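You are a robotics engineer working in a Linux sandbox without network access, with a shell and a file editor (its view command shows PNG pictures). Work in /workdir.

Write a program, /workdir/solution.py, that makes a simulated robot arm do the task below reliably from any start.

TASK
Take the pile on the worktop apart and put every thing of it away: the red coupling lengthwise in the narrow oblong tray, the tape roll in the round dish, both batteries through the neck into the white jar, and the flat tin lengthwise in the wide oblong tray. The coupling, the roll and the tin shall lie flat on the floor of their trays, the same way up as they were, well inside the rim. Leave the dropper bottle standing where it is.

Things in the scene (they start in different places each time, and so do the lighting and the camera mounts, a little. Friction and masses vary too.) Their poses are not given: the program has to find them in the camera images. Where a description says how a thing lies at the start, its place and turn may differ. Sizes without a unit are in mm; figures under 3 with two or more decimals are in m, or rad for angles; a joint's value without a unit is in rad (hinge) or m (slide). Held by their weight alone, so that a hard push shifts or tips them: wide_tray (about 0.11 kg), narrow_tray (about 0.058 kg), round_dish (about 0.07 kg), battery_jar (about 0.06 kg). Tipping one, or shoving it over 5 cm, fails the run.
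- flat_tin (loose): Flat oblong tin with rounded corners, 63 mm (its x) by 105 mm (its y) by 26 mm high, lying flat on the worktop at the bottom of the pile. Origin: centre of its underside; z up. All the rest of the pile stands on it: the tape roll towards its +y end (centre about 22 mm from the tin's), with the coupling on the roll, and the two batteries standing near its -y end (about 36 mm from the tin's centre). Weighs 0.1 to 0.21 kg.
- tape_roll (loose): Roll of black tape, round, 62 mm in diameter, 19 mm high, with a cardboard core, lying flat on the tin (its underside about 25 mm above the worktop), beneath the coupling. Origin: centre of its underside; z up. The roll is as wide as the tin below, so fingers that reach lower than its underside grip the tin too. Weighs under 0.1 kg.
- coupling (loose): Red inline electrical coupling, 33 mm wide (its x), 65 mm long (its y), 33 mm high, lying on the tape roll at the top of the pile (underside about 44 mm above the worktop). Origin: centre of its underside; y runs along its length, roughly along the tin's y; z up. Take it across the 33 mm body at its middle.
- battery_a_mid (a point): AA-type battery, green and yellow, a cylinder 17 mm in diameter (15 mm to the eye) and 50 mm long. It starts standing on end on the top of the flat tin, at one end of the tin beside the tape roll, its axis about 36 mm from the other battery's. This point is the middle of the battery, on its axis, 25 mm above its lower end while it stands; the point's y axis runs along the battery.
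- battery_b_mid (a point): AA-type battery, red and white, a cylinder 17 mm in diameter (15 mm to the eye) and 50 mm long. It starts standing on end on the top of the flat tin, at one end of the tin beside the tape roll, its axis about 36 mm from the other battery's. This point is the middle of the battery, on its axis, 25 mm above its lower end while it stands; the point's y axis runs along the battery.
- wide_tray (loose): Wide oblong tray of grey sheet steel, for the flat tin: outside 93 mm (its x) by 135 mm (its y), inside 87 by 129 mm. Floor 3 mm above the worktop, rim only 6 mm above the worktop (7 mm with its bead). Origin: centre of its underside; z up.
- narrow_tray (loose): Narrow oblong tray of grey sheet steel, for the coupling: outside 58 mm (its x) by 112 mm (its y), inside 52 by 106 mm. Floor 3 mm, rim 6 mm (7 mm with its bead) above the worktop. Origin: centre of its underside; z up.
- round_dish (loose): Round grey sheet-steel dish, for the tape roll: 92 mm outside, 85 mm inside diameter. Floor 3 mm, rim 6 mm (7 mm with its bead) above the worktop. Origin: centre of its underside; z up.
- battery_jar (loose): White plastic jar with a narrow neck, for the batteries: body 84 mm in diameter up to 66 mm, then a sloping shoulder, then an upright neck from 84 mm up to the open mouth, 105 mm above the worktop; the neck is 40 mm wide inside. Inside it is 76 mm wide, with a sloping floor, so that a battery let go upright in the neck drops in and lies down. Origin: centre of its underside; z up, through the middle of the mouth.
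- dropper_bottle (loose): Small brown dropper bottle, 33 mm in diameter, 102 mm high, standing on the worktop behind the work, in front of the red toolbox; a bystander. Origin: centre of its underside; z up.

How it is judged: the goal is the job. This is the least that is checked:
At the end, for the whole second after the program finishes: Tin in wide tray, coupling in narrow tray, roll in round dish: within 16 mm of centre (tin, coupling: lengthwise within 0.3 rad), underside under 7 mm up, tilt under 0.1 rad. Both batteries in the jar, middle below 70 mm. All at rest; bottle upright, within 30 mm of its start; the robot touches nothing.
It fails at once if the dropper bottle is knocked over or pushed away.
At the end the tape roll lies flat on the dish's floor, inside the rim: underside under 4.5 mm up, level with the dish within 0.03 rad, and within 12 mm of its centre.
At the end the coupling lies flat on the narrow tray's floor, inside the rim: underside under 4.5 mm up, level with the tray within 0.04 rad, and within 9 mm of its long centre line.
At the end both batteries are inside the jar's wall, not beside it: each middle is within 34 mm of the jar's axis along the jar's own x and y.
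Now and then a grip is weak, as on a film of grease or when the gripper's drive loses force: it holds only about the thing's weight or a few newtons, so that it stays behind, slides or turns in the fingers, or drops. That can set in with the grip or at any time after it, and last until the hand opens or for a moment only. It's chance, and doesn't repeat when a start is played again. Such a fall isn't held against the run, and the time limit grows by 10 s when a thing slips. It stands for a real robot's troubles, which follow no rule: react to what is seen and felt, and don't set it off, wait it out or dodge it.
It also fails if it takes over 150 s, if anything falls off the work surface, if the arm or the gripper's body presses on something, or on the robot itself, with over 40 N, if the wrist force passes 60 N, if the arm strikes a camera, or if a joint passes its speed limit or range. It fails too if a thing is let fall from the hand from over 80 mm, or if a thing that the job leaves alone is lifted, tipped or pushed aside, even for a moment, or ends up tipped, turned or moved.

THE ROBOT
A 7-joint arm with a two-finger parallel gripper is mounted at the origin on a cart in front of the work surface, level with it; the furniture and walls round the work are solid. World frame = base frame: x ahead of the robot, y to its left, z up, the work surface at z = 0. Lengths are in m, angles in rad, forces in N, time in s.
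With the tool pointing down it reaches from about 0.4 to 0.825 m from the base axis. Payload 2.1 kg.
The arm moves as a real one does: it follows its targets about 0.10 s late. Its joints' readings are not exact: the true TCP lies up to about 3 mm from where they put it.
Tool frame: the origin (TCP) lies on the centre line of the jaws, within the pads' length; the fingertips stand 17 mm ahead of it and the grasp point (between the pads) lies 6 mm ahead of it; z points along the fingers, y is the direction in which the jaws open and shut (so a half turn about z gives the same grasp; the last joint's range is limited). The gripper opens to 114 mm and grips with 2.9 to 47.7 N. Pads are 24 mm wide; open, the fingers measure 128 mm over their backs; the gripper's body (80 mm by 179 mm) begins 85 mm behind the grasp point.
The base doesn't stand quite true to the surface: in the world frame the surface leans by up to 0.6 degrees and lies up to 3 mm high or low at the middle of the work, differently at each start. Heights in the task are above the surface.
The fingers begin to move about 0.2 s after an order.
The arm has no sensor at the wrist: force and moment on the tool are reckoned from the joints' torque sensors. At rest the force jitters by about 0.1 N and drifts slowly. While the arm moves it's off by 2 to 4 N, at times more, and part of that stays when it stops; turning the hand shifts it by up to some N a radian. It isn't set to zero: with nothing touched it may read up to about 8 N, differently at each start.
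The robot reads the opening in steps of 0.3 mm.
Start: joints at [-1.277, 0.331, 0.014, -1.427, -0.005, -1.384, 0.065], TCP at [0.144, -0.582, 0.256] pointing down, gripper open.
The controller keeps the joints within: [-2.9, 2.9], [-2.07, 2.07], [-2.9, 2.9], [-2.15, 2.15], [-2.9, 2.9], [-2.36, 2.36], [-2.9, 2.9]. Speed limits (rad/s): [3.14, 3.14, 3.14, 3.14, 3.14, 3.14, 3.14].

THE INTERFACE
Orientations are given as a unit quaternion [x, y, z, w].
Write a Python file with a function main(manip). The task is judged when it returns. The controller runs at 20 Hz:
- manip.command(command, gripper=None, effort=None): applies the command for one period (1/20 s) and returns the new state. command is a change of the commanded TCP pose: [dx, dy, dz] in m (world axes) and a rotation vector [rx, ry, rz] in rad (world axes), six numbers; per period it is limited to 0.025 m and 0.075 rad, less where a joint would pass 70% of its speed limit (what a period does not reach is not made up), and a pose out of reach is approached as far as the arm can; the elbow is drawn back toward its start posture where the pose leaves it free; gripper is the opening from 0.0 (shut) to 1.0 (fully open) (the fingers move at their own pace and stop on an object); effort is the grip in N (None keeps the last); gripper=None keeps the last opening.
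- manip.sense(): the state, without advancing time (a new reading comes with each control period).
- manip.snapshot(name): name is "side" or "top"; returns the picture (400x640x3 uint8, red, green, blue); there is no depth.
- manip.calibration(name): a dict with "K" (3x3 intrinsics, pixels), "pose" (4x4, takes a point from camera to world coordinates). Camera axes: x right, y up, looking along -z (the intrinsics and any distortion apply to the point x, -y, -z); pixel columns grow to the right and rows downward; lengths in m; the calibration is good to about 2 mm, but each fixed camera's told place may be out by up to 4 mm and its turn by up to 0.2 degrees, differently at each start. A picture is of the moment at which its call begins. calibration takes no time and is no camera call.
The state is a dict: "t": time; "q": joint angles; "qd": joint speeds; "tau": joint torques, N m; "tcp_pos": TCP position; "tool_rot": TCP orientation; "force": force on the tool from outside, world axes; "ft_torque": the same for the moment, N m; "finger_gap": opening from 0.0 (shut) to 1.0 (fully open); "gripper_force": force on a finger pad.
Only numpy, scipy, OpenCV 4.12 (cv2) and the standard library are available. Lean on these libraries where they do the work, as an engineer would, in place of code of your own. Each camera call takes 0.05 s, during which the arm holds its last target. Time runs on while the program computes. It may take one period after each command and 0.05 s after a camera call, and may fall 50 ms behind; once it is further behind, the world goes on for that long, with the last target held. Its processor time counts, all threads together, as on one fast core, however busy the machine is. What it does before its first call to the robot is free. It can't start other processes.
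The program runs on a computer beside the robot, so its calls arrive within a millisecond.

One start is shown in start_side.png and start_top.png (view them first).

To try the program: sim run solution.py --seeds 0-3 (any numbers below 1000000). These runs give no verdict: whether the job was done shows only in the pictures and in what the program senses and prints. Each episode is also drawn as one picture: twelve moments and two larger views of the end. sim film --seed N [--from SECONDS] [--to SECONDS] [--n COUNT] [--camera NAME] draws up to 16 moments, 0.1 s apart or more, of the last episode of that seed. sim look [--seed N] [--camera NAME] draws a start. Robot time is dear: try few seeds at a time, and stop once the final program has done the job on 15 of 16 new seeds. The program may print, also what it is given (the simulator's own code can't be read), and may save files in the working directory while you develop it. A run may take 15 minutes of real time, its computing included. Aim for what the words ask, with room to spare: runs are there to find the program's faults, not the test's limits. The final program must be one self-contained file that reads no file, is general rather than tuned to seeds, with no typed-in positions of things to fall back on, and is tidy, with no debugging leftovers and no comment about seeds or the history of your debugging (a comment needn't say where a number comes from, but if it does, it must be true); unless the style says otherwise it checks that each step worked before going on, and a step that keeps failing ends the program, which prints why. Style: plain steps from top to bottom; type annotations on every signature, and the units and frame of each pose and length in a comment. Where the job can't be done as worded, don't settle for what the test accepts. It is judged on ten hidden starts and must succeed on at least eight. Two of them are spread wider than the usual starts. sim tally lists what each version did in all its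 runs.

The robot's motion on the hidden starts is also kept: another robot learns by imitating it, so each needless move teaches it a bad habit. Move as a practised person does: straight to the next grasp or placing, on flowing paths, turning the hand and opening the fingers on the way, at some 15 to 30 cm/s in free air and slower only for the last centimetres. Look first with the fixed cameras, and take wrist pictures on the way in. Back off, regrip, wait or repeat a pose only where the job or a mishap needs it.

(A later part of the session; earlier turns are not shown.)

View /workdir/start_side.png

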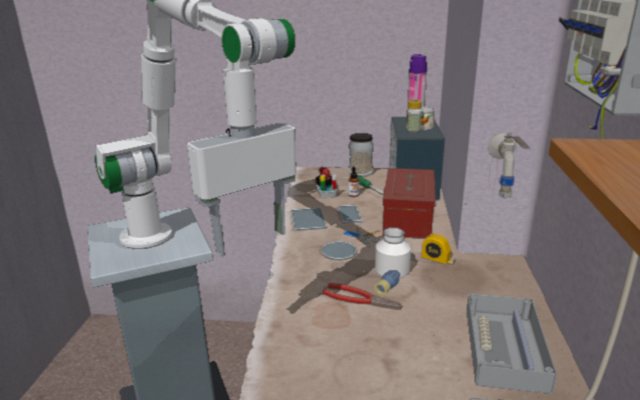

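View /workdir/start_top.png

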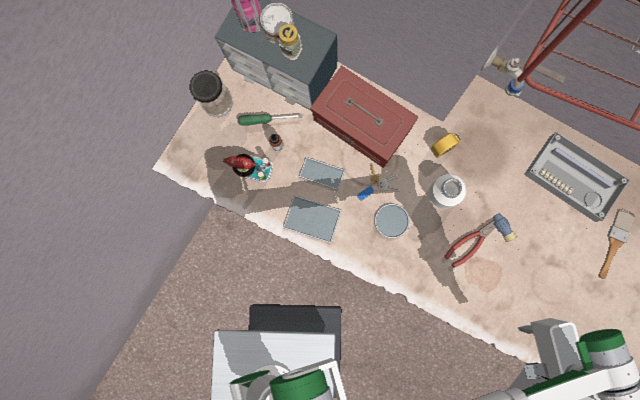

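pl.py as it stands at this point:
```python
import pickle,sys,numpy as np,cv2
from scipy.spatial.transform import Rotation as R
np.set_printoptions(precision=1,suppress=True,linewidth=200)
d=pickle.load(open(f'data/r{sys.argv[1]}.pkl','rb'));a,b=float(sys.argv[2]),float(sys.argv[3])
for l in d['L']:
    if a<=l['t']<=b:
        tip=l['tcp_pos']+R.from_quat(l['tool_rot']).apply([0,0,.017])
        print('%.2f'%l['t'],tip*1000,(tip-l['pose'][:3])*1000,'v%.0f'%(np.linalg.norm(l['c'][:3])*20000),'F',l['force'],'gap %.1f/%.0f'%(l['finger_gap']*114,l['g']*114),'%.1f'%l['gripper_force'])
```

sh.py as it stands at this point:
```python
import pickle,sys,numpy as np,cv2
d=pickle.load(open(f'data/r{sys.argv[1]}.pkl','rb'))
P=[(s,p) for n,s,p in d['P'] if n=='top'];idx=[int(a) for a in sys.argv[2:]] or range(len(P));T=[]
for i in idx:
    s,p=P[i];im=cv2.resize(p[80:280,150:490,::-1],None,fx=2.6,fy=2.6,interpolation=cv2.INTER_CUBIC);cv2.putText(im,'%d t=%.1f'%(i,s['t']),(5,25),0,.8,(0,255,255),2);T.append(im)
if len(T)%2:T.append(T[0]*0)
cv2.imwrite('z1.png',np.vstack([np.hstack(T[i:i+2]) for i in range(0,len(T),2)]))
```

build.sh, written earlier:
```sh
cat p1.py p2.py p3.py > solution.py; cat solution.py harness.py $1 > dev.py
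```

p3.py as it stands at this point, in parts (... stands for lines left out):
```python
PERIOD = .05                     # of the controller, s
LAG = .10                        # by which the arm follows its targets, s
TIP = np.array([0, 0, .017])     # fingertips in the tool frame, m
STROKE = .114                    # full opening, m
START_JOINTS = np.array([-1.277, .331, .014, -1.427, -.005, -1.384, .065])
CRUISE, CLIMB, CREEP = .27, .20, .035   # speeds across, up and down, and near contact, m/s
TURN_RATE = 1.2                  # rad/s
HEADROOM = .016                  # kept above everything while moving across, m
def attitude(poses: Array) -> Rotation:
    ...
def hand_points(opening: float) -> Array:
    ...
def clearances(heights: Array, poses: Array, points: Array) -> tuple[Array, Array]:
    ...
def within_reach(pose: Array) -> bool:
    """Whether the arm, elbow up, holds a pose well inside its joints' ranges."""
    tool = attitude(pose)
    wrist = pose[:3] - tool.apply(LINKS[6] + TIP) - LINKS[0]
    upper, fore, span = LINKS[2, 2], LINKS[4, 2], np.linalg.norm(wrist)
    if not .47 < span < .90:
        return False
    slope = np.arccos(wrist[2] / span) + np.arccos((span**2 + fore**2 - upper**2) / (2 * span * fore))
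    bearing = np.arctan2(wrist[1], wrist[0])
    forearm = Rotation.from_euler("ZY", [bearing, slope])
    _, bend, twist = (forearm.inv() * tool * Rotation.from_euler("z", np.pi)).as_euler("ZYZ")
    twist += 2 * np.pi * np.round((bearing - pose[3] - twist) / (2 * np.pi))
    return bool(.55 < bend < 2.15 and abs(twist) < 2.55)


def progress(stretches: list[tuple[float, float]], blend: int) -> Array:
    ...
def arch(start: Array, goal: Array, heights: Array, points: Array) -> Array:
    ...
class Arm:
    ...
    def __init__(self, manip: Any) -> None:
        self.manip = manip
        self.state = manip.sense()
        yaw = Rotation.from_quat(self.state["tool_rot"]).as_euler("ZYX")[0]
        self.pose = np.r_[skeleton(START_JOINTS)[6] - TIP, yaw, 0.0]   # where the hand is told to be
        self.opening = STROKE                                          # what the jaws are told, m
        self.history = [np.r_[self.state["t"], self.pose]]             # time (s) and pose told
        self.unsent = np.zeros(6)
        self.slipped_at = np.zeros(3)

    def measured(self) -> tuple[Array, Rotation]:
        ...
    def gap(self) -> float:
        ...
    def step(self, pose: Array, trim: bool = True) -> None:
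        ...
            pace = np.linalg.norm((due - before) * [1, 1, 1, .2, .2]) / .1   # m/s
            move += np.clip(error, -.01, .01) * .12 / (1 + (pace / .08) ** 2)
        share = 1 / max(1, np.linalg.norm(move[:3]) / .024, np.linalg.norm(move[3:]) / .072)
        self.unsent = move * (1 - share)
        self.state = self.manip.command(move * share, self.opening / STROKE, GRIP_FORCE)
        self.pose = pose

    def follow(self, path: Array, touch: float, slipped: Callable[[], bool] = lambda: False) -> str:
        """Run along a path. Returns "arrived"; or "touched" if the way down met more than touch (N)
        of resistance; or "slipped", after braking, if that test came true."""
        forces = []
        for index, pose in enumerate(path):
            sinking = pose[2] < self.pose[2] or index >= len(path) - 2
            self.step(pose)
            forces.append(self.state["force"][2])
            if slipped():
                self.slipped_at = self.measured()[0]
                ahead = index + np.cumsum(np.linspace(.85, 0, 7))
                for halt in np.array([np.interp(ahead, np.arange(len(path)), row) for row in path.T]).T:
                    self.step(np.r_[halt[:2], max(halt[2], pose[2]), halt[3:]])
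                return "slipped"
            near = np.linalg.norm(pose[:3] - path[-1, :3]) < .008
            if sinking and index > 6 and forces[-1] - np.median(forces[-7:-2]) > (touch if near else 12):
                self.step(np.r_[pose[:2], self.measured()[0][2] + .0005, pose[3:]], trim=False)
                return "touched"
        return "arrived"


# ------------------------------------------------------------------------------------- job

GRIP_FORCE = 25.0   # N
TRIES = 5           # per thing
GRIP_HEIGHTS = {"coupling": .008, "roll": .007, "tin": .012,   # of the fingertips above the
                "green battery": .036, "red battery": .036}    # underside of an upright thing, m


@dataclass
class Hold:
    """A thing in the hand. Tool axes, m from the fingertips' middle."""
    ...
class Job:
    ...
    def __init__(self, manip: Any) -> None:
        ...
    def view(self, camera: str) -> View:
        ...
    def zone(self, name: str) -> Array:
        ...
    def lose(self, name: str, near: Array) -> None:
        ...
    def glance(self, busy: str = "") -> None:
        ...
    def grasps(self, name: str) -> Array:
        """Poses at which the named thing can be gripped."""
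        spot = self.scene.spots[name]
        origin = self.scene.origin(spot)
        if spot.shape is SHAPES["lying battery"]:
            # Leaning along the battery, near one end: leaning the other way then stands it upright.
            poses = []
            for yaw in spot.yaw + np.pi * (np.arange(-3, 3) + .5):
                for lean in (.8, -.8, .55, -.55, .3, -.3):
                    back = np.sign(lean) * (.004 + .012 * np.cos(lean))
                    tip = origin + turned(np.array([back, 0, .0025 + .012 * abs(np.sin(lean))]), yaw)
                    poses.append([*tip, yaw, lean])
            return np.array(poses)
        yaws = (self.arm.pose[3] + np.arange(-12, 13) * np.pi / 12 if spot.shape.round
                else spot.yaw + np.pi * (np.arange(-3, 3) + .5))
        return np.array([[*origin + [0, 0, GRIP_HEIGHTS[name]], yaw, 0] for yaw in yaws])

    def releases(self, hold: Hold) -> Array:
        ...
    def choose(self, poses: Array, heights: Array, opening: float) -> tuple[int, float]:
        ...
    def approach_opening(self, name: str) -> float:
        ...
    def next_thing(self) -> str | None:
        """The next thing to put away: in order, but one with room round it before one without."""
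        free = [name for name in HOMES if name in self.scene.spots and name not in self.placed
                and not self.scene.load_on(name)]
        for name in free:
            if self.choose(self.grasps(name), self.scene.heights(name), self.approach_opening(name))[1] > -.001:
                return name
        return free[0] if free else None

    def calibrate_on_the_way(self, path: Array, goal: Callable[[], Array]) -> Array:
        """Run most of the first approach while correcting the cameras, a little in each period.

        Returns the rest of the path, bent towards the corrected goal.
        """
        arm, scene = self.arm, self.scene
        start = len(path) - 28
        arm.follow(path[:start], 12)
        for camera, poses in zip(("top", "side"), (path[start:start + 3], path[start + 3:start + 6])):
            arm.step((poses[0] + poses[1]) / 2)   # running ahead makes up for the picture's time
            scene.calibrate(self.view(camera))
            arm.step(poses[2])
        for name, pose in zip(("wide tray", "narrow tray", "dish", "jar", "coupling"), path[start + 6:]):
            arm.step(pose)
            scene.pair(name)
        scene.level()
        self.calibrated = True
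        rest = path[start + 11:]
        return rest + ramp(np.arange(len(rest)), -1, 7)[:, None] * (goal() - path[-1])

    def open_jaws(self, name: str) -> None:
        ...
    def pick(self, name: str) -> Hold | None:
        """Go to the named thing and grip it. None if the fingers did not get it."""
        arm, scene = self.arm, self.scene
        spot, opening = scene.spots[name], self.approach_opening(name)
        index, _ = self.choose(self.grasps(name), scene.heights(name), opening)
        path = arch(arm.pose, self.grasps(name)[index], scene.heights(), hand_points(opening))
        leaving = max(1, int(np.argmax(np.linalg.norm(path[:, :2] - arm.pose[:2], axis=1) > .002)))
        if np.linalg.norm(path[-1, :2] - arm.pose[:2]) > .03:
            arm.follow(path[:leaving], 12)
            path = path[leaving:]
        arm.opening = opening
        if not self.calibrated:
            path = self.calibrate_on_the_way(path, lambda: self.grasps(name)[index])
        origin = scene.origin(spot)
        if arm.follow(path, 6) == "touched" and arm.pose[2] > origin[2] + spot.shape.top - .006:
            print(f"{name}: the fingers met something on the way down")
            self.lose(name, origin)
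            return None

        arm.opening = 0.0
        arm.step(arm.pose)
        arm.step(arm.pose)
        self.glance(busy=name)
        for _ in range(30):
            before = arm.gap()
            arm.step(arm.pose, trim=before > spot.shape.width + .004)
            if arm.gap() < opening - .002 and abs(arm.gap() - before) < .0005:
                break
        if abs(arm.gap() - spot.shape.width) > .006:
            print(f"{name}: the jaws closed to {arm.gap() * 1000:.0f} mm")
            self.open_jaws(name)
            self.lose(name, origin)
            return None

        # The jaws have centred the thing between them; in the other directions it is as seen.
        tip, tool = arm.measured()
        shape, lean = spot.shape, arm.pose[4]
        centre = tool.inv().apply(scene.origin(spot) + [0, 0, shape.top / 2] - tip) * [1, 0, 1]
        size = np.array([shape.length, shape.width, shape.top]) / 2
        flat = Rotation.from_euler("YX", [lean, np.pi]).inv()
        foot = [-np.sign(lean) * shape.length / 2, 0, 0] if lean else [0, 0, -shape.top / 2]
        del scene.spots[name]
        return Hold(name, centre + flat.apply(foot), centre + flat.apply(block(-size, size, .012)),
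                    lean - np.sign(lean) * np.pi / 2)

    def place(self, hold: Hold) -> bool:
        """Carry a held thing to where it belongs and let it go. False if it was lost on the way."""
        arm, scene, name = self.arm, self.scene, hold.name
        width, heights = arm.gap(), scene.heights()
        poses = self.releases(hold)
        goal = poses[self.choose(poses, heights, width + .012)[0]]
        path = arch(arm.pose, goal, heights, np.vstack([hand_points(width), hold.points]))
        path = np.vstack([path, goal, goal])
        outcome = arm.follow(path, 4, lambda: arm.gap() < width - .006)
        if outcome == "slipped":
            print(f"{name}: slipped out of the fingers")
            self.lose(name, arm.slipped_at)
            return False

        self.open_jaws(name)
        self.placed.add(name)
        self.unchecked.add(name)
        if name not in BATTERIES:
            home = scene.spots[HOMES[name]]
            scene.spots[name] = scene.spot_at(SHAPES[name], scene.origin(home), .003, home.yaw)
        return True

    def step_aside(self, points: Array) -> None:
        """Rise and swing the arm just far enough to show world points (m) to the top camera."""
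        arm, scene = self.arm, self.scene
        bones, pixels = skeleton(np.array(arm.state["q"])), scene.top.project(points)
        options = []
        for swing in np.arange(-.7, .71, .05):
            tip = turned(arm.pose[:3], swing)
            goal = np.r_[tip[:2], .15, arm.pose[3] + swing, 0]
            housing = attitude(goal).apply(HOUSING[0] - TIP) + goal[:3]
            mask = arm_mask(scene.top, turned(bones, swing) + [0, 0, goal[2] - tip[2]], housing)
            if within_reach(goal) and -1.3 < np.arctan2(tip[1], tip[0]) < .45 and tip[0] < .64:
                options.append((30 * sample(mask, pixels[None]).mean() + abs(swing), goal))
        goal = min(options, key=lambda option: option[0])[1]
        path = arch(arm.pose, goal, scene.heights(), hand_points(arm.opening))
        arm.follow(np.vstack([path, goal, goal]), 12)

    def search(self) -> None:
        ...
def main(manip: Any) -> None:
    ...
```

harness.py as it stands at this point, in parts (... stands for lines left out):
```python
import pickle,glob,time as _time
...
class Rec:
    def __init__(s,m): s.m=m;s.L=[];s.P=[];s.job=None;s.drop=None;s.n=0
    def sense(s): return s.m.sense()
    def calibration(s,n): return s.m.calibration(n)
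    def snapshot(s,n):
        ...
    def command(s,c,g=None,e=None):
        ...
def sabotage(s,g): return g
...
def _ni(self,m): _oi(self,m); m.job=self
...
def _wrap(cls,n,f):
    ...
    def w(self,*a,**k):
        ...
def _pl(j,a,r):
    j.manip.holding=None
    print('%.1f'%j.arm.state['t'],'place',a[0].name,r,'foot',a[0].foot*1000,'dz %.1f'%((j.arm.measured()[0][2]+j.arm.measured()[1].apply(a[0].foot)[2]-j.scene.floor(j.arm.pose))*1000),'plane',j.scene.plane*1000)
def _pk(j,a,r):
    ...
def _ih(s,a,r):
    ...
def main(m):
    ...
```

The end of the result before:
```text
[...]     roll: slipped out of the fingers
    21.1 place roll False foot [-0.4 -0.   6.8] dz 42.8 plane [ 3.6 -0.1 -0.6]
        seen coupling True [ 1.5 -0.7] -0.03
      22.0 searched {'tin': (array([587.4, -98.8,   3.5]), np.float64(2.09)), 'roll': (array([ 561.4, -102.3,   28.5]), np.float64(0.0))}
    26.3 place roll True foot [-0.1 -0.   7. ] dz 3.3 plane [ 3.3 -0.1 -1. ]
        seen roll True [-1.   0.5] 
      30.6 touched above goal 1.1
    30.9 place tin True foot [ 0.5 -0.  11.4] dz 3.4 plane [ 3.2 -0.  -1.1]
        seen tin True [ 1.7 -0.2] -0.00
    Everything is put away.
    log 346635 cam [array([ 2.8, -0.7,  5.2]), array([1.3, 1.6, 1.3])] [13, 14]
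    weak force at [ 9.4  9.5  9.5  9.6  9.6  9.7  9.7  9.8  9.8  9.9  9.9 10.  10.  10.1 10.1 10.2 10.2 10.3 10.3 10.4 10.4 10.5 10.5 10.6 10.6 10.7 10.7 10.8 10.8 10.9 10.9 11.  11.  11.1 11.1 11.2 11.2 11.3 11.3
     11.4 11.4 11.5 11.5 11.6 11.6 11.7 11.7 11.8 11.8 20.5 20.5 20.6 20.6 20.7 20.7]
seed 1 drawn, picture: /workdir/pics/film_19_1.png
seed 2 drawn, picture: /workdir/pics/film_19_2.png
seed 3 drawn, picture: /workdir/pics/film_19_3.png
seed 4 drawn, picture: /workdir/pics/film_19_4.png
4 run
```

```bash
cd /workdir; python3 pl.py 348142 8.0 9.0; echo; python3 pl.py 346635 9.2 12.1 | awk 'NR%3==0'; echo; python3 pl.py 346635 20.0 20.9; python3 sh.py 348142 5 6 13 14; cp z1.png z2.png; python3 sh.py 346635 9 14
```

View /workdir/z2.png

View /workdir/z1.png

```text
8.11 [ 467.9 -377.4   61.9] [ 0.1  0.3 -0.4] v1 F [-1.2 -4.1  1.7] gap 38.2/0 0.0
8.16 [ 467.9 -377.4   61.7] [ 0.1  0.3 -0.5] v1 F [-0.8 -3.5  1.8] gap 32.7/0 0.0
8.21 [ 467.7 -377.4   61.5] [-0.1  0.3 -0.7] v1 F [-1.1 -3.5  1.7] gap 26.4/0 0.0
8.26 [ 467.8 -377.5   61.4] [-0.   0.2 -0.8] v2 F [-1.8 -3.6  1.6] gap 19.8/0 0.0
8.31 [ 467.8 -377.7   61.2] [ 0.  0. -1.] v0 F [-1.9 -4.   2.2] gap 16.4/0 24.7
8.36 [ 467.8 -377.7   61.2] [-0.  0. -1.] v0 F [-1.8 -4.4  2.8] gap 16.4/0 24.7
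8.41 [ 467.8 -377.7   61.1] [-0.   0.  -1.1] v5 F [-2.  -3.8  3.5] gap 16.4/0 24.7
8.46 [ 467.8 -377.8   61.1] [ 0.  -0.1 -1.2] v12 F [-2.5 -3.7  3.8] gap 16.1/0 25.2
8.51 [ 467.9 -377.8   61.2] [ 0.1 -0.  -1.6] v31 F [-2.5 -3.9  1.5] gap 16.7/0 4.4
8.56 [ 467.3 -377.3   61.8] [-0.5  0.4 -2.4] v71 F [-2.9 -3.7  0.6] gap 16.9/0 0.8
8.61 [ 466.7 -376.9   63.6] [-1.   0.7 -3.9] v122 F [-2.7 -2.8 -0.9] gap 16.9/0 0.6
8.66 [ 465.  -375.6   67.1] [-2.2  1.4 -6.4] v169 F [-2.7 -3.7 -3. ] gap 16.9/0 0.5
8.71 [ 463.9 -374.5   73.4] [-2.2  1.1 -8.4] v204 F [-2.5 -3.6 -2.5] gap 16.7/0 0.5
8.76 [ 462.8 -373.6   82.3] [-1.2 -0.8 -9.1] v229 F [-2.6 -3.2 -3.6] gap 10.1/0 0.0
8.81 [ 460.8 -371.4   92.7] [ 0.3 -3.1 -8.8] v216 F [-3.4 -4.5 -1.6] gap 3.4/0 0.0
8.86 [ 459.7 -368.2  103.7] [ 3.3 -5.2 -6.3] v196 F [-2.9 -3.8  0.5] gap 1.1/0 0.0
8.91 [ 457.4 -363.5  113.1] [ 5.  -5.9 -4.1] v163 F [-3.4 -5.3 -1.9] gap 0.6/0 0.0
8.96 [ 453.8 -358.1  120.4] [ 5.1 -5.2 -2.6] v131 F [-3.9 -2.9 -2.9] gap 0.6/0 0.0

9.33 [ 623.2 -100.6   64. ] [-0.3  0.6 -0.7] v4 F [-3.  -0.2  2.1] gap 16.4/0 24.6
9.48 [ 621.5 -100.6   64.2] [-2.   0.5 -2.6] v70 F [-2.   0.3  0.8] gap 16.7/0 5.4
9.63 [ 620.3 -101.7   74.4] [ -2.3   2.  -10. ] v209 F [-0.9  0.3 -3.1] gap 16.7/0 5.2
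9.78 [ 620.6 -110.1  104.2] [  3.6   9.6 -10.1] v284 F [-2.   1.3 -3. ] gap 16.7/0 5.2
9.93 [ 611.4 -139.   134.9] [ 5.5 12.9 -9.4] v308 F [-2.9  1.4 -0.8] gap 16.7/0 5.2
10.08 [ 599.1 -177.5  156. ] [ 6.4 12.3 -3.5] v268 F [-3.   2.5 -0.6] gap 16.7/0 5.2
10.23 [ 585.2 -215.6  159.5] [ 5.6 12.1 -0.5] v268 F [-3.3  2.1 -1.7] gap 16.7/0 5.2
10.38 [ 571.6 -253.6  161.7] [ 5.1 12.   1.7] v268 F [-2.9  1.6 -2.3] gap 16.7/0 5.2
10.53 [ 558.5 -291.6  161.8] [ 5.2 12.1  1.8] v268 F [-3.3  2.7 -1.8] gap 16.7/0 5.2
10.68 [ 545.5 -329.5  161.8] [ 5.4 12.1  1.8] v268 F [-3.9  2.9 -0.5] gap 16.7/0 5.2
10.83 [ 532.5 -367.3  161.7] [ 5.2 11.4  1.8] v231 F [-2.2  0.9 -1.5] gap 16.7/0 5.2
10.98 [ 520.3 -401.1  161.7] [2.7 5.3 1.7] v111 F [-2.   0.8 -0.4] gap 16.7/0 5.2
11.13 [ 515.  -415.8  160.8] [0.9 0.9 1.4] v49 F [-4.2  2.1 -0.4] gap 16.7/0 5.2
11.28 [ 514.9 -418.3  152.7] [ 1.1 -0.7  8.3] v181 F [-4.1  1.3  1.7] gap 16.7/0 5.2
11.43 [ 516.3 -417.8  128. ] [ 2.4 -0.3  6.5] v71 F [-2.7  1.  -0.7] gap 16.7/0 5.2
11.58 [ 514.6 -416.8  116.2] [0.7 0.7 1.8] v25 F [-3.3  0.7 -0.7] gap 16.7/0 5.2
11.73 [ 514.5 -417.5  112.9] [0.7 0.1 0.9] v3 F [-1.   1.1 -0.5] gap 16.7/0 5.2
11.88 [ 514.1 -417.7  112.1] [ 0.3 -0.2  0.2] v0 F [-1.3  1.3 -0.1] gap 16.7/29 5.2

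20.08 [ 566.7 -113.    35.6] [-0.4 -2.6 -0.2] v7 F [-2.3  5.9 -0.6] gap 83.0/0 0.0
20.13 [ 566.8 -112.6   35.5] [-0.3 -2.1 -0.3] v6 F [-2.6  6.2 -1.1] gap 77.5/0 0.0
20.18 [ 566.9 -112.    35.4] [-0.2 -1.5 -0.4] v5 F [-2.8  5.9 -0.5] gap 71.2/0 0.0
20.23 [ 566.9 -111.5   35.4] [-0.2 -1.  -0.4] v4 F [-2.5  5.6 -0.2] gap 64.6/0 0.0
20.28 [ 567.  -111.    35.3] [-0.2 -0.5 -0.4] v0 F [-2.4  4.6 -0.2] gap 59.4/0 25.1
20.33 [ 567.  -110.8   35.3] [-0.2 -0.3 -0.4] v0 F [-1.8  4.6 -0.1] gap 59.4/0 25.0
20.38 [ 567.  -110.8   35.3] [-0.2 -0.3 -0.4] v3 F [-1.9  4.8 -0.1] gap 59.4/0 25.0
20.43 [ 566.9 -110.7   35.3] [-0.2 -0.2 -0.6] v10 F [-1.5  5.  -0.2] gap 59.4/0 25.0
20.48 [ 566.9 -110.6   35.3] [-0.2 -0.1 -1. ] v31 F [-1.4  5.1 -0. ] gap 59.7/0 10.5
20.53 [ 566.8 -110.4   35.3] [-0.3  0.1 -2.5] v64 F [-1.8  4.8 -0.3] gap 60.0/0 4.5
20.58 [ 566.7 -110.2   35.5] [-0.4  0.3 -5.4] v83 F [-1.4  4.3 -1.9] gap 60.0/0 4.0
20.63 [ 565.1 -109.8   37.9] [-2.   0.7 -7.1] v77 F [-2.4  4.1 -2.2] gap 59.7/0 4.0
20.68 [ 563.5 -109.6   41.9] [-3.6  0.7 -6.7] v50 F [-3.2  5.6 -1.8] gap 59.4/0 4.0
20.73 [ 564.6 -109.7   45.8] [-2.6 -0.1 -5. ] v40 F [-4.   4.7 -0.9] gap 57.4/0 1.4
20.78 [ 567.5 -109.5   48.9] [ 0.1 -1.7 -2.4] v71 F [-3.7  3.1 -0.9] gap 43.6/0 0.0
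20.83 [ 568.9 -107.4   50.5] [ 1.2 -3.2 -0.9] v96 F [-2.   3.3  0.8] gap 30.2/0 0.0
20.88 [ 568.1 -104.3   51.4] [-0.  -4.8  0. ] v105 F [-3.   3.2 -0.6] gap 16.7/0 0.0
```

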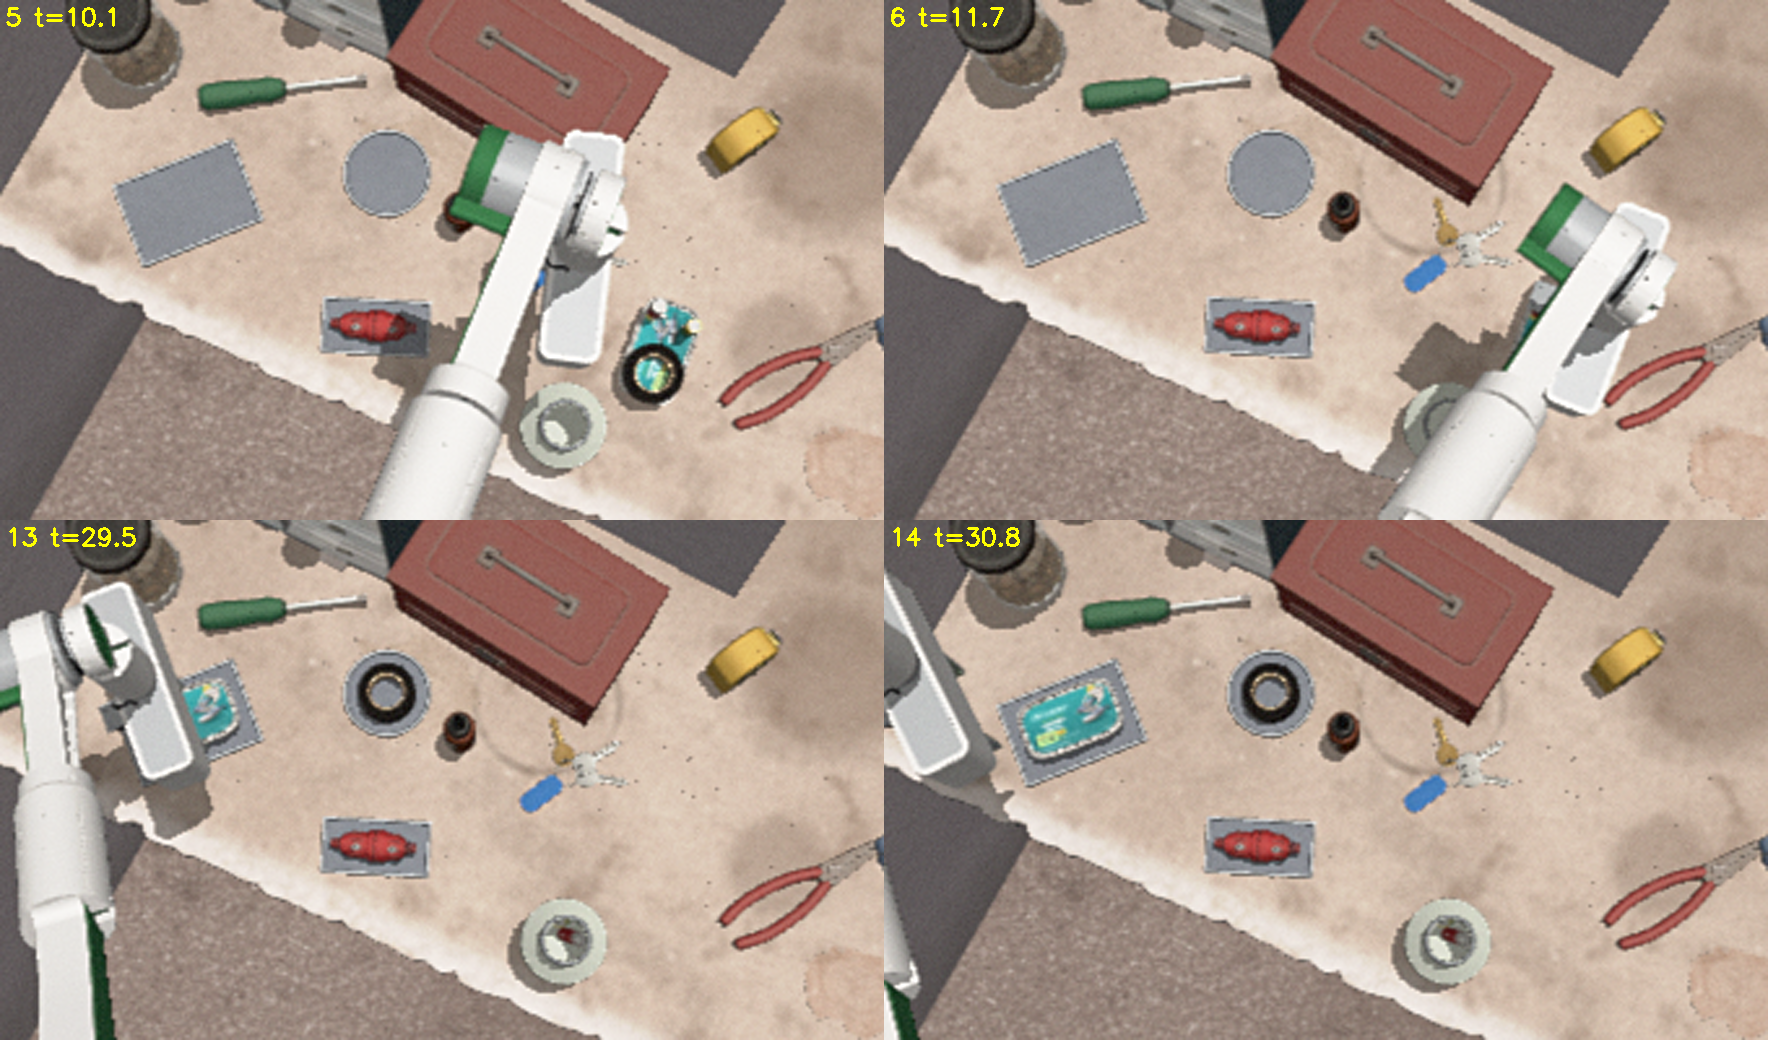

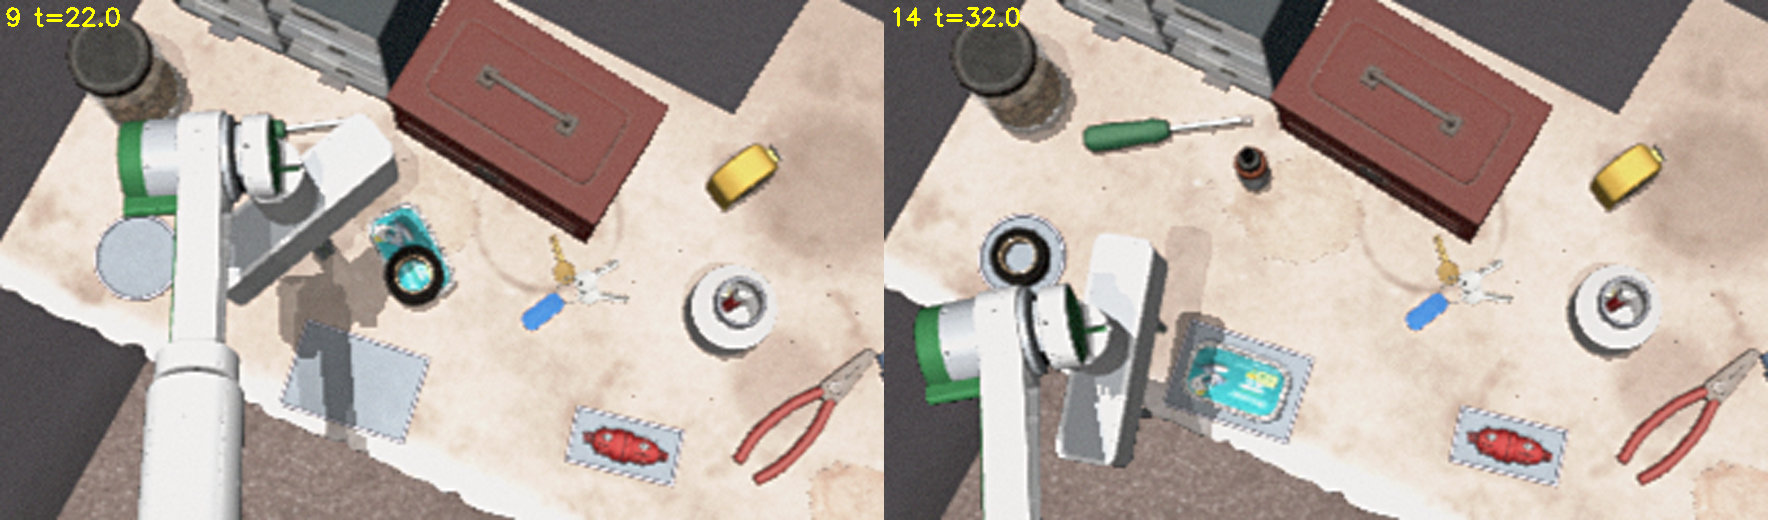

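```bash
cd /workdir; python3 - <<'E'
s=open('p3.py').read()
s=s.replace("    if not .47 < span < .90:","    if not (.47 if pose[4] else .40) < span < .90:")
s=s.replace('"green battery": .036, "red battery": .036','"green battery": .038, "red battery": .038').replace("(.004 + .012 * np.cos(lean))","(.005 + .012 * np.cos(lean))")
a=s.index('    def follow(');b=s.index('# ------------------------------------------------------------------------------------- job')
s=s[:a]+'''    def follow(self, path: Array, opening: float | None = None,
               stop: Callable[[], bool] = lambda: False) -> str:
        """Run along a path, setting the jaws to opening (m) once the hand has risen clear.

        Returns "arrived"; "touched" if the way down met resistance; or "stopped", after braking,
        if stop came true.
        """
        start, forces = self.pose, []
        for index, pose in enumerate(path):
            sinking = pose[2] < self.pose[2] or index >= len(path) - 2
            if opening is not None and (sinking or np.linalg.norm(pose[:2] - start[:2]) > .002):
                self.opening = opening
            self.step(pose)
            if stop():
                pace = self.pose - path[max(index - 1, 0)]
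                for share in np.linspace(1, 0, 3 + int(np.linalg.norm(pace[:3]) / .003))[1:-1]:
                    self.step(self.pose + share * pace * [1, 1, pace[2] > 0, 1, 1])
                return "stopped"
            forces.append(self.state["force"][2])
            limit = 5.0 if np.linalg.norm(pose[:3] - path[-1, :3]) < .008 else 11.0   # N
            if sinking and index > 6 and forces[-1] - np.median(forces[-7:-2]) > limit:
                self.step(np.r_[pose[:2], self.measured()[0][2] + .0005, pose[3:]], trim=False)
                return "touched"
        return "arrived"


'''+s[b:]
s=s.replace("        self.slipped_at = np.zeros(3)\n","")
s=s.replace("        arm.follow(path[:start], 12)\n","        for pose in path[:start]:\n            arm.step(pose)\n")
s=s.replace("arm.follow(np.vstack([path, goal, goal]), 12)","arm.follow(np.vstack([path, goal, goal]))")
a=s.index('        index, _ = self.choose(self.grasps(name)');b=s.index('        arm.opening = 0.0')
s=s[:a]+'''        index, _ = self.choose(self.grasps(name), scene.heights(name), opening)
        goal = self.grasps(name)[index]
        if np.abs(goal - arm.pose).max() > .004:
            path = arch(arm.pose, goal, scene.heights(), hand_points(opening))
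            if not self.calibrated:
                arm.opening = opening
                path = self.calibrate_on_the_way(path, lambda: self.grasps(name)[index])
            outcome = arm.follow(path, opening)
            if outcome == "touched" and arm.pose[2] > scene.origin(spot)[2] + spot.shape.top - .006:
                print(f"{name}: the fingers met something on the way down")
                self.lose(name, scene.origin(spot))
                return None

'''+s[b:]
s=s.replace("self.lose(name, origin)","self.lose(name, scene.origin(spot))")
s=s.replace("            if arm.gap() < opening - .002 and abs(arm.gap() - before) < .0005:","            if arm.gap() < wide - .002 and abs(arm.gap() - before) < .0005:").replace("        arm.opening = 0.0\n","        wide, arm.opening = arm.gap(), 0.0\n")
s=s.replace("return Hold(name, centre","return Hold(name, spot, centre").replace("    name: str\n    foot","    name: str\n    source: Spot    # where it was taken from\n    foot")
a=s.index('    def place(');b=s.index('        self.open_jaws(name)\n        self.placed')
s=s[:a]+'''    def place(self, hold: Hold) -> None:
        """Carry a held thing to where it belongs and let it go, unless a mishap comes between."""
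        arm, scene, name = self.arm, self.scene, hold.name
        seat, width, heights = arm.pose, arm.gap(), scene.heights()
        points = np.vstack([hand_points(width), hold.points])
        poses = self.releases(hold)
        goal = poses[self.choose(poses, heights, width + .012)[0]]

        def lost() -> bool:
            return arm.gap() < width - .007

        def weak_at_seat() -> bool:
            return arm.state["gripper_force"] < GRIP_FORCE / 3 and np.abs(arm.pose - seat).max() < .008

        path = np.vstack([arch(seat, goal, heights, points), goal, goal])
        outcome = arm.follow(path, stop=lambda: lost() or weak_at_seat())
        if outcome == "stopped" and not lost():
            print(f"{name}: the grip is weak; setting it down to grip again")
            arm.follow(arm.pose + progress([(.1, 1.0)], 4)[:, None] * (seat - arm.pose))
            if not lost():
                self.open_jaws(name)
                scene.spots[name] = hold.source
                return
        if outcome == "touched" and np.linalg.norm(arm.pose[:3] - goal[:3]) > (.008 if name in BATTERIES else .025):
            print(f"{name}: its way is blocked; taking it back")
            arm.follow(arch(arm.pose, seat, heights, points), stop=lost)
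            self.open_jaws(name)
            self.lose(name, arm.pose)
            return
        if lost():
            print(f"{name}: slipped out of the fingers")
            self.lose(name, arm.measured()[0])
            return

'''+s[b:]
s=s.replace("home.yaw)\n        return True\n","home.yaw)\n")
a=s.index('        free = [name for name in HOMES');b=s.index('    def calibrate_on')
s=s[:a]+'''        scene, cramped = self.scene, {}
        for name in HOMES:
            if name in scene.spots and name not in self.placed and not scene.load_on(name):
                room = self.choose(self.grasps(name), scene.heights(name), self.approach_opening(name))[1]
                taken = any(scene.covers(HOMES[name], scene.origin(scene.spots[other]))
                            for other in scene.spots.keys() & HOMES.keys() - {name})
                if room > -.001 and not taken:
                    return name
                cramped[name] = room - taken
        return max(cramped, key=cramped.get, default=None)

'''+s[b:]
open('p3.py','w').write(s)
s=open('harness.py').read()
s=s.replace("'place',a[0].name,r,","'place',a[0].name,a[0].name in j.placed,").replace("'plane',j.scene.plane*1000)",")")
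open('harness.py','w').write(s)
E
cat > sab.py <<'E'
import zlib
_plan={}
def sabotage(s,g):
    if not _plan:
        rs=np.random.RandomState(zlib.crc32(s.m.calibration('top')['pose'].tobytes()))
        _plan.update({n:rs.uniform(.1,.7) for n in DROP}); _plan['x']=0
    h=getattr(s,'holding',None);t=s.m.sense()['t']
    if s.drop is not None and t<s.drop: return s.dg
    if h is not None and h.name in _plan:
        home=s.job.scene.origin(s.job.scene.spots[HOMES[h.name]])[:2];src=s.job.scene.origin(h.source)[:2]
        if np.linalg.norm(s.job.arm.pose[:2]-src)>max(0.0,_plan[h.name]-.25)*np.linalg.norm(home-src)+.001:
            del _plan[h.name];s.drop=t+.14;s.dg=(s.job.arm.gap()+.012)/.114;print('  FORCED DROP',h.name,'%.1f'%t,s.job.arm.pose[:3]*1000);return s.dg
    return g
E
(cat sab.py; echo "DROP=['green battery','red battery']") > s1.py; sh build.sh s1.py; sim run dev.py --seeds 2,5,6
```

```text
seed 2: stopped at 16.15 s: the arm or the gripper's body pressed on something with over 40 N (arm wrist1 on wall_x0_c0) (16.15 s, 0.23 s of it while the program computed)
  peaks (forces smoothed over 0.04 s; joint_speed as a share of its limit): {'wrist_N': 16.4, 'joint_speed': 0.66}
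  printed:
    6.4 place coupling True foot [-1.3 -0.   7. ] dz 2.4
        seen coupling True [ 0.9 -2.9] -0.01
      FORCED DROP green battery 9.7 [ 510.6 -162.    81.6]
      10.5 stopped above goal 50.4
    green battery: slipped out of the fingers
    10.5 place green battery False foot [ 1.6 -0.  37.4] dz 123.9
        noted green battery lying [ 381.2 -116.3   -1.7] -0.15 0.0
        seen coupling True [ 1. -2.] -0.01
      11.6 searched {'roll': (array([ 544.3, -112.6,   23.9]), np.float64(0.0)), 'red battery': (array([ 546.7, -174.3,   23.4]), np.float64(0.0)), 'tin': (array([ 538.1, -134.1,   -1.3]), np.float64(-0.27)), 'green battery': (array([ 381.2, -116.3,   -1.7]), np.float64(-0.15))}
    14.5 pick green battery True gap 16.1 [-98.6  45.8]
seed 5: stopped at 54.15 s: the arm or the gripper's body pressed on something with over 40 N (arm wrist1 on wall_x0_c0) (54.15 s, 0.62 s of it while the program computed)
  peaks (forces smoothed over 0.04 s; joint_speed as a share of its limit): {'wrist_N': 16.06, 'joint_speed': 0.52}
  printed:
    7.0 place coupling True foot [-0.9 -0.   8.3] dz 3.1
        seen coupling True [ 1.8 -1.4] -0.02
      FORCED DROP green battery 10.9 [581.1  31.8 132.7]
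      11.6 stopped above goal 49.7
    green battery: slipped out of the fingers
    11.6 place green battery False foot [ 1.7 -0.  36.5] dz 123.5
        noted green battery lying [514.9 -60.    0.2] 2.89 0.0
        seen coupling True [ 1.8 -1.3] -0.02
      12.6 searched {'roll': (array([622.6, 115.5,  26.4]), np.float64(0.0)), 'red battery': (array([649.2,  61.4,  26.1]), np.float64(0.0)), 'tin': (array([626.2,  93.6,   1.3]), np.float64(0.16)), 'green battery': (array([514.9, -60. ,   0.2]), np.float64(2.89))}
        noted green battery lying [515.  -56.    0.2] 2.93 0.0
      FORCED DROP red battery 15.4 [579.3  19.5 156.1]
      16.1 stopped above goal 50.8
    red battery: slipped out of the fingers
    16.1 place red battery False foot [ 1.1 -0.  37.7] dz 123.3
        noted green battery lying [515.6 -59.7   0.2] 2.85 0.0
        seen coupling True [ 1.9 -0.9] -0.02
        noted green battery lying [515.2 -60.3   0.2] 2.85 0.0
      18.3 searched {'roll': (array([622.6, 115.8,  26.3]), np.float64(0.0)), 'tin': (array([626.1,  93.9,   1.2]), np.float64(0.16)), 'green battery': (array([515.2, -60.3,   0.2]), np.float64(2.85))}
        noted green battery lying [514.9 -60.3   0.2] 2.87 0.0
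        noted green battery lying [515.2 -60.3   0.3] 2.85 0.0
    23.5 place roll True foot [ 0.6 -0.   6.9] dz 2.2
        seen roll True [-0.5  2.8] 
        noted green battery lying [515.2 -60.    0.3] 2.85 0.0
        noted green battery lying [515.6 -60.4   0.5] 2.85 0.0
    29.9 place tin True foot [ 0.4 -0.  11.9] dz 1.7
      32.6 touched above goal 39.1
    green battery: the fingers met something on the way down
    32.6 pick green battery False gap 41.1 [73.6 45.8]
        seen tin True [ 1.8 -2.4] -0.00
        seen roll True [-0.5  2.9] 
        noted green battery lying [515.9 -60.    0.5] 2.82 0.0
        seen coupling True [ 1.8 -1.4] -0.02
      34.3 searched {'green battery': (array([515.9, -60. ,   0.5]), np.float64(2.82))}
    36.9 pick green battery True gap 15.5 [71.8 45.8]
      39.5 touched above goal 20.5
    green battery: its way is blocked; taking it back
      42.2 touched above goal 4.1
    42.5 place green battery False foot [-21.7  -0.   29.1] dz 9.4
        seen tin True [ 2.1 -2.2] 0.01
        seen roll True [-0.7  2.5] 
        noted red battery lying [553.6 -56.1   3.3] 2.68 0.003
        noted green battery lying [518.6 -56.3   0.2] 2.90 0.0
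        seen coupling False [12.2 -3.5] 0.12
      44.3 searched {'coupling': (array([552.2, -74.1,   3.2]), np.float64(2.89)), 'red battery': (array([553.6, -56.1,   3.3]), np.float64(2.68)), 'green battery': (array([518.6, -56.3,   0.2]), np.float64(2.9))}
    red battery: the jaws closed to 33 mm
    46.8 pick red battery False gap 41.1 [63.3 45.8]
        seen tin True [ 2.1 -2.2] 0.01
        seen roll True [-0.5  2.8] 
        noted red battery lying [555.1  32.5   0.5] 2.31 0.0
        noted green battery lying [518.6 -56.7   0. ] 2.90 0.0
        seen coupling True [ 1.6 -1.2] 0.01
      48.3 searched {'green battery': (array([518.6, -56.7,   0. ]), np.float64(2.9)), 'red battery': (array([555.1,  32.5,   0.5]), np.float64(2.31))}
        noted green battery lying [518.6 -55.3   0.1] 2.90 0.0
    red battery: the jaws closed to 1 mm
        noted green battery lying [519.  -55.9   0.1] 2.87 0.0
    50.7 pick red battery False gap 8.6 [42.5 31.5]
        seen tin True [ 1.9 -2.2] -0.00
        seen roll True [-0.8  2.6] 
        noted red battery lying [538.5  17.2   0.5] 2.43 0.0
        noted green battery lying [518.2 -56.6   0.1] 2.92 0.0
        seen coupling True [ 1.5 -1.1] 0.01
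      51.9 searched {'green battery': (array([518.2, -56.6,   0.1]), np.float64(2.92)), 'red battery': (array([538.5,  17.2,   0.5]), np.float64(2.43))}
        noted green battery lying [518.3 -56.    0. ] 2.92 0.0
    53.9 pick red battery True gap 15.8 [49.3 45.8]
seed 6: ran (59.88 s, 0.23 s of it while the program computed)
  peaks (forces smoothed over 0.04 s; joint_speed as a share of its limit): {'wrist_N': 22.4, 'joint_speed': 0.5}
  printed:
    6.0 place coupling True foot [ 1. -0.  8.] dz 2.2
        seen coupling True [0.3 1.4] -0.01
      FORCED DROP green battery 9.4 [ 418.1 -332.4   85.9]
      10.2 stopped above goal 50.4
    green battery: slipped out of the fingers
    10.2 place green battery False foot [ 0.2 -0.  37.4] dz 122.9
        noted green battery lying [ 443.1 -304.1   27.8] 2.43 0.025
      11.1 searched {'roll': (array([ 405.2, -276.7,   27.8]), np.float64(0.0)), 'red battery': (array([ 451. , -319. ,   27.8]), np.float64(0.0)), 'tin': (array([ 416.5, -296.4,    2.8]), np.float64(0.52)), 'green battery': (array([ 443.1, -304.1,   27.8]), np.float64(2.43))}
        seen coupling True [0.4 1.4] -0.00
      FORCED DROP red battery 13.8 [ 451.7 -316.4  105.6]
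      14.6 stopped above goal 50.9
    red battery: slipped out of the fingers
    14.6 place red battery False foot [ 0.1 -0.  37.9] dz 122.2
        noted red battery lying [ 509.4 -267.     2.7] 0.48 0.0
        noted green battery lying [ 478.1 -295.8    2.6] 0.57 0.0
      15.6 searched {'roll': (array([ 405.2, -276.7,   27.7]), np.float64(0.0)), 'tin': (array([ 416.5, -296.3,    2.6]), np.float64(0.52)), 'green battery': (array([ 478.1, -295.8,    2.6]), np.float64(0.57)), 'red battery': (array([ 509.4, -267. ,    2.7]), np.float64(0.48))}
        seen coupling True [0.6 1.4] -0.00
        noted red battery lying [ 509.8 -267.3    2.6] 0.47 0.0
        noted green battery lying [ 477.7 -295.2    2.5] 0.59 0.0
    21.2 place roll True foot [-0. -0.  7.] dz 3.1
    23.5 pick red battery True gap 16.7 [-63.2 -17.2]
        noted green battery lying [ 477.7 -295.5    2.6] 0.57 0.0
    26.7 place red battery True foot [39.3 -0.  10.9] dz 79.7
      29.5 touched above goal 3.5
        seen roll True [-2.2 -1.5] 
        noted green battery lying [ 474.5 -299.3    2.5] 0.55 0.0
    32.1 place tin True foot [-0.3 -0.  14.8] dz 2.3
    34.5 pick green battery True gap 15.8 [-58.8  45.8]
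      37.3 touched above goal 25.7
    green battery: its way is blocked; taking it back
    40.5 place green battery False foot [-24.3  -0.   28.8] dz 9.5
        seen roll True [-3.   0.8] 
        noted green battery lying [ 476.1 -297.5    2.3] 0.59 0.0
        seen coupling True [0.4 1.6] -0.00
      41.9 searched {'green battery': (array([ 476.1, -297.5,    2.3]), np.float64(0.59))}
    44.0 pick green battery True gap 15.8 [-56.2  45.8]
      46.8 touched above goal 25.4
    green battery: its way is blocked; taking it back
    50.1 place green battery False foot [-24.9  -0.   29.7] dz 9.2
        seen roll True [-2.9  0.5] 
        noted green battery lying [ 476.8 -295.5    2.5] 0.67 0.0
        seen coupling True [0.4 1.6] -0.00
      51.5 searched {'green battery': (array([ 476.8, -295.5,    2.5]), np.float64(0.67))}
    53.6 pick green battery True gap 15.8 [-51.9  45.8]
        seen tin True [ 0.6 -0.2] -0.01
    57.1 place green battery True foot [-25.1  -0.   29.7] dz 77.1
    Everything is put away.
    log 331004 cam [array([ 2.2,  0.1, -1.1]), array([ 1.2, -2.7,  0.5])] [22, 22]
    weak force at [23.  23.1 23.2 23.3 23.3 23.4]
seed 2 drawn, picture: /workdir/pics/film_22_2.png
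seed 5 drawn, picture: /workdir/pics/film_22_5.png
seed 6 drawn, picture: /workdir/pics/film_22_6.png
3 run
```

```bash
cd /workdir; sim film --seed 6 --from 33.8 --to 37.4 --n 12 --camera side; python3 pl.py 331004 33.6 37.4 | awk 'NR%2==0'; ls -t data | head -3; ls -t pics | head -2
```

View /workdir/pics/film_22_2.png

```text
picture: /workdir/pics/part_0_6.png
33.67 [ 481.6 -317.    29. ] [ 0.  -5.7  6. ] v69 F [-3.8  3.2  3.7] gap 41.1/41 0.0
33.77 [ 482.1 -312.2   20.8] [ 0.6 -1.5  3.2] v31 F [-2.6  3.2  5.6] gap 41.1/41 0.0
33.88 [ 480.5 -313.    17.2] [-0.9 -2.3  2.3] v18 F [-2.   1.6  6.1] gap 41.1/41 0.0
33.98 [ 480.1 -313.7   15.1] [-1.3 -3.   1.4] v7 F [-1.9  4.8  7. ] gap 41.1/41 0.0
34.08 [ 480.7 -312.4   14.2] [-0.7 -1.8  0.6] v7 F [-1.8  3.5  6. ] gap 41.1/0 0.0
34.27 [ 482.4 -309.4   13.6] [1.  1.2 0. ] v2 F [-0.8  2.7  4.1] gap 32.7/0 0.0
34.38 [ 482.5 -308.9   13.5] [ 1.1  1.8 -0.1] v5 F [-1.4  3.2  4. ] gap 19.8/0 0.0
34.48 [ 482.6 -308.9   13.5] [ 1.2  1.8 -0.1] v0 F [-1.   3.8  4.3] gap 15.8/0 24.9
34.58 [ 482.5 -309.1   13.5] [ 1.1  1.5 -0.3] v11 F [-1.8  3.8  4.1] gap 15.8/0 24.9
34.67 [ 481.9 -309.8   13.7] [ 0.5  0.9 -1.9] v70 F [-1.8  4.5  3.3] gap 15.8/0 24.9
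34.77 [ 480.8 -309.9   17.6] [-0.8 -0.1 -7.5] v176 F [-3.1  2.9 -0.1] gap 15.8/0 24.9
34.88 [ 480.6 -310.1   33.4] [ -2.1  -5.6 -10.1] v242 F [-2.8  3.6  0. ] gap 15.8/0 24.9
34.98 [ 482.9 -300.6   54.2] [ -2.5  -9.4 -10. ] v298 F [-2.9  0.5  2.7] gap 15.8/0 24.9
35.08 [ 487.3 -282.6   75.5] [ -2.6 -12.8  -9.4] v342 F [-1.6  1.9  2.4] gap 15.8/0 24.9
35.17 [ 493.2 -257.8   97.2] [ -1.9 -13.8  -8.3] v354 F [-3.6  2.2  1.2] gap 15.8/0 24.9
35.27 [ 499.4 -230.4  118.9] [ -1.2 -13.2  -7.4] v353 F [-4.5  2.1  2.1] gap 15.8/0 24.9
35.38 [ 505.5 -202.5  139.8] [ -0.6 -11.9  -6.6] v327 F [-1.7  2.9  2.9] gap 15.8/0 24.9
35.48 [ 511.8 -174.2  156.4] [  0.2 -10.4  -3.2] v287 F [-3.3  2.1  1.8] gap 15.8/0 24.9
35.58 [ 517.9 -145.7  163.5] [ 0.8 -8.6  1. ] v282 F [-2.3  1.8  1.3] gap 15.8/0 24.9
35.67 [ 523.5 -116.4  164.4] [ 0.8 -5.9  1.9] v282 F [-2.   2.5  0.2] gap 15.8/0 24.9
35.77 [528.4 -88.5 164.2] [ 0.3 -4.7  1.7] v282 F [-2.9  2.  -0.2] gap 15.8/0 24.9
35.88 [532.9 -62.8 164. ] [-0.7 -5.7  1.5] v282 F [-3.6  4.4  0.8] gap 15.8/0 24.9
35.98 [537.6 -37.  163.8] [-1.5 -6.7  1.3] v282 F [-2.4  2.  -0.8] gap 15.8/0 24.9
36.08 [540.7 -10.7 163.5] [-3.9 -7.   1. ] v282 F [-2.   2.3  0.9] gap 15.8/0 24.9
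36.17 [545.4  15.3 163.2] [-4.7 -7.8  0.7] v282 F [-2.7  2.2 -0.6] gap 15.8/0 24.9
36.27 [550.7  41.4 164.6] [-4.9 -8.3  2.1] v282 F [-3.5  1.5 -2.5] gap 15.8/0 24.9
36.38 [557.   68.3 165. ] [-4.1 -8.1  2.5] v281 F [-1.   0.1 -0.6] gap 15.8/0 24.9
36.48 [561.6  95.  163.3] [-5.  -8.1  0.8] v281 F [-3.3  2.  -1.8] gap 15.8/0 24.9
36.58 [566.2 120.7 162.3] [-5.9 -9.1 -0.2] v278 F [-1.2  0.8 -1.2] gap 15.8/0 24.9
36.67 [571.4 147.7 161.9] [-6.  -8.  -0.6] v242 F [-1.4  0.7 -2.3] gap 15.8/0 24.9
36.77 [575.7 172.7 161.2] [-6.1 -4.3 -1.4] v163 F [-2.1  0.  -2.2] gap 15.8/0 24.9
36.88 [578.6 190.1 160.5] [-5.9 -0.3 -2.1] v73 F [-2.2  1.3 -2.9] gap 15.8/0 24.9
36.98 [577.1 187.2 160.5] [-8.5 -8.4  0.4] v89 F [-8.8 -7.5 -0.4] gap 15.8/0 24.9
37.08 [580.3 183.9 155.2] [ -5.5 -12.6   6.3] v157 F [-9.4 -9.3  2.2] gap 15.8/0 24.9
37.17 [582.7 181.8 144.8] [ -3.1 -14.7  10.9] v105 F [-7.5 -7.3  5.4] gap 15.8/0 25.2
37.27 [587.9 177.9 144.4] [  2.1 -18.6  18.9] v394 F [-9.3 -6.8 15.2] gap 15.8/0 25.6
37.38 [584.3 180.8 145. ] [ -1.5 -15.7  -0.2] v12 F [ -5.7 -10.8   1.6] gap 15.8/0 24.9
r331004.pkl
r346635.pkl
r348142.pkl
part_0_6.png
film_22_6.png
```

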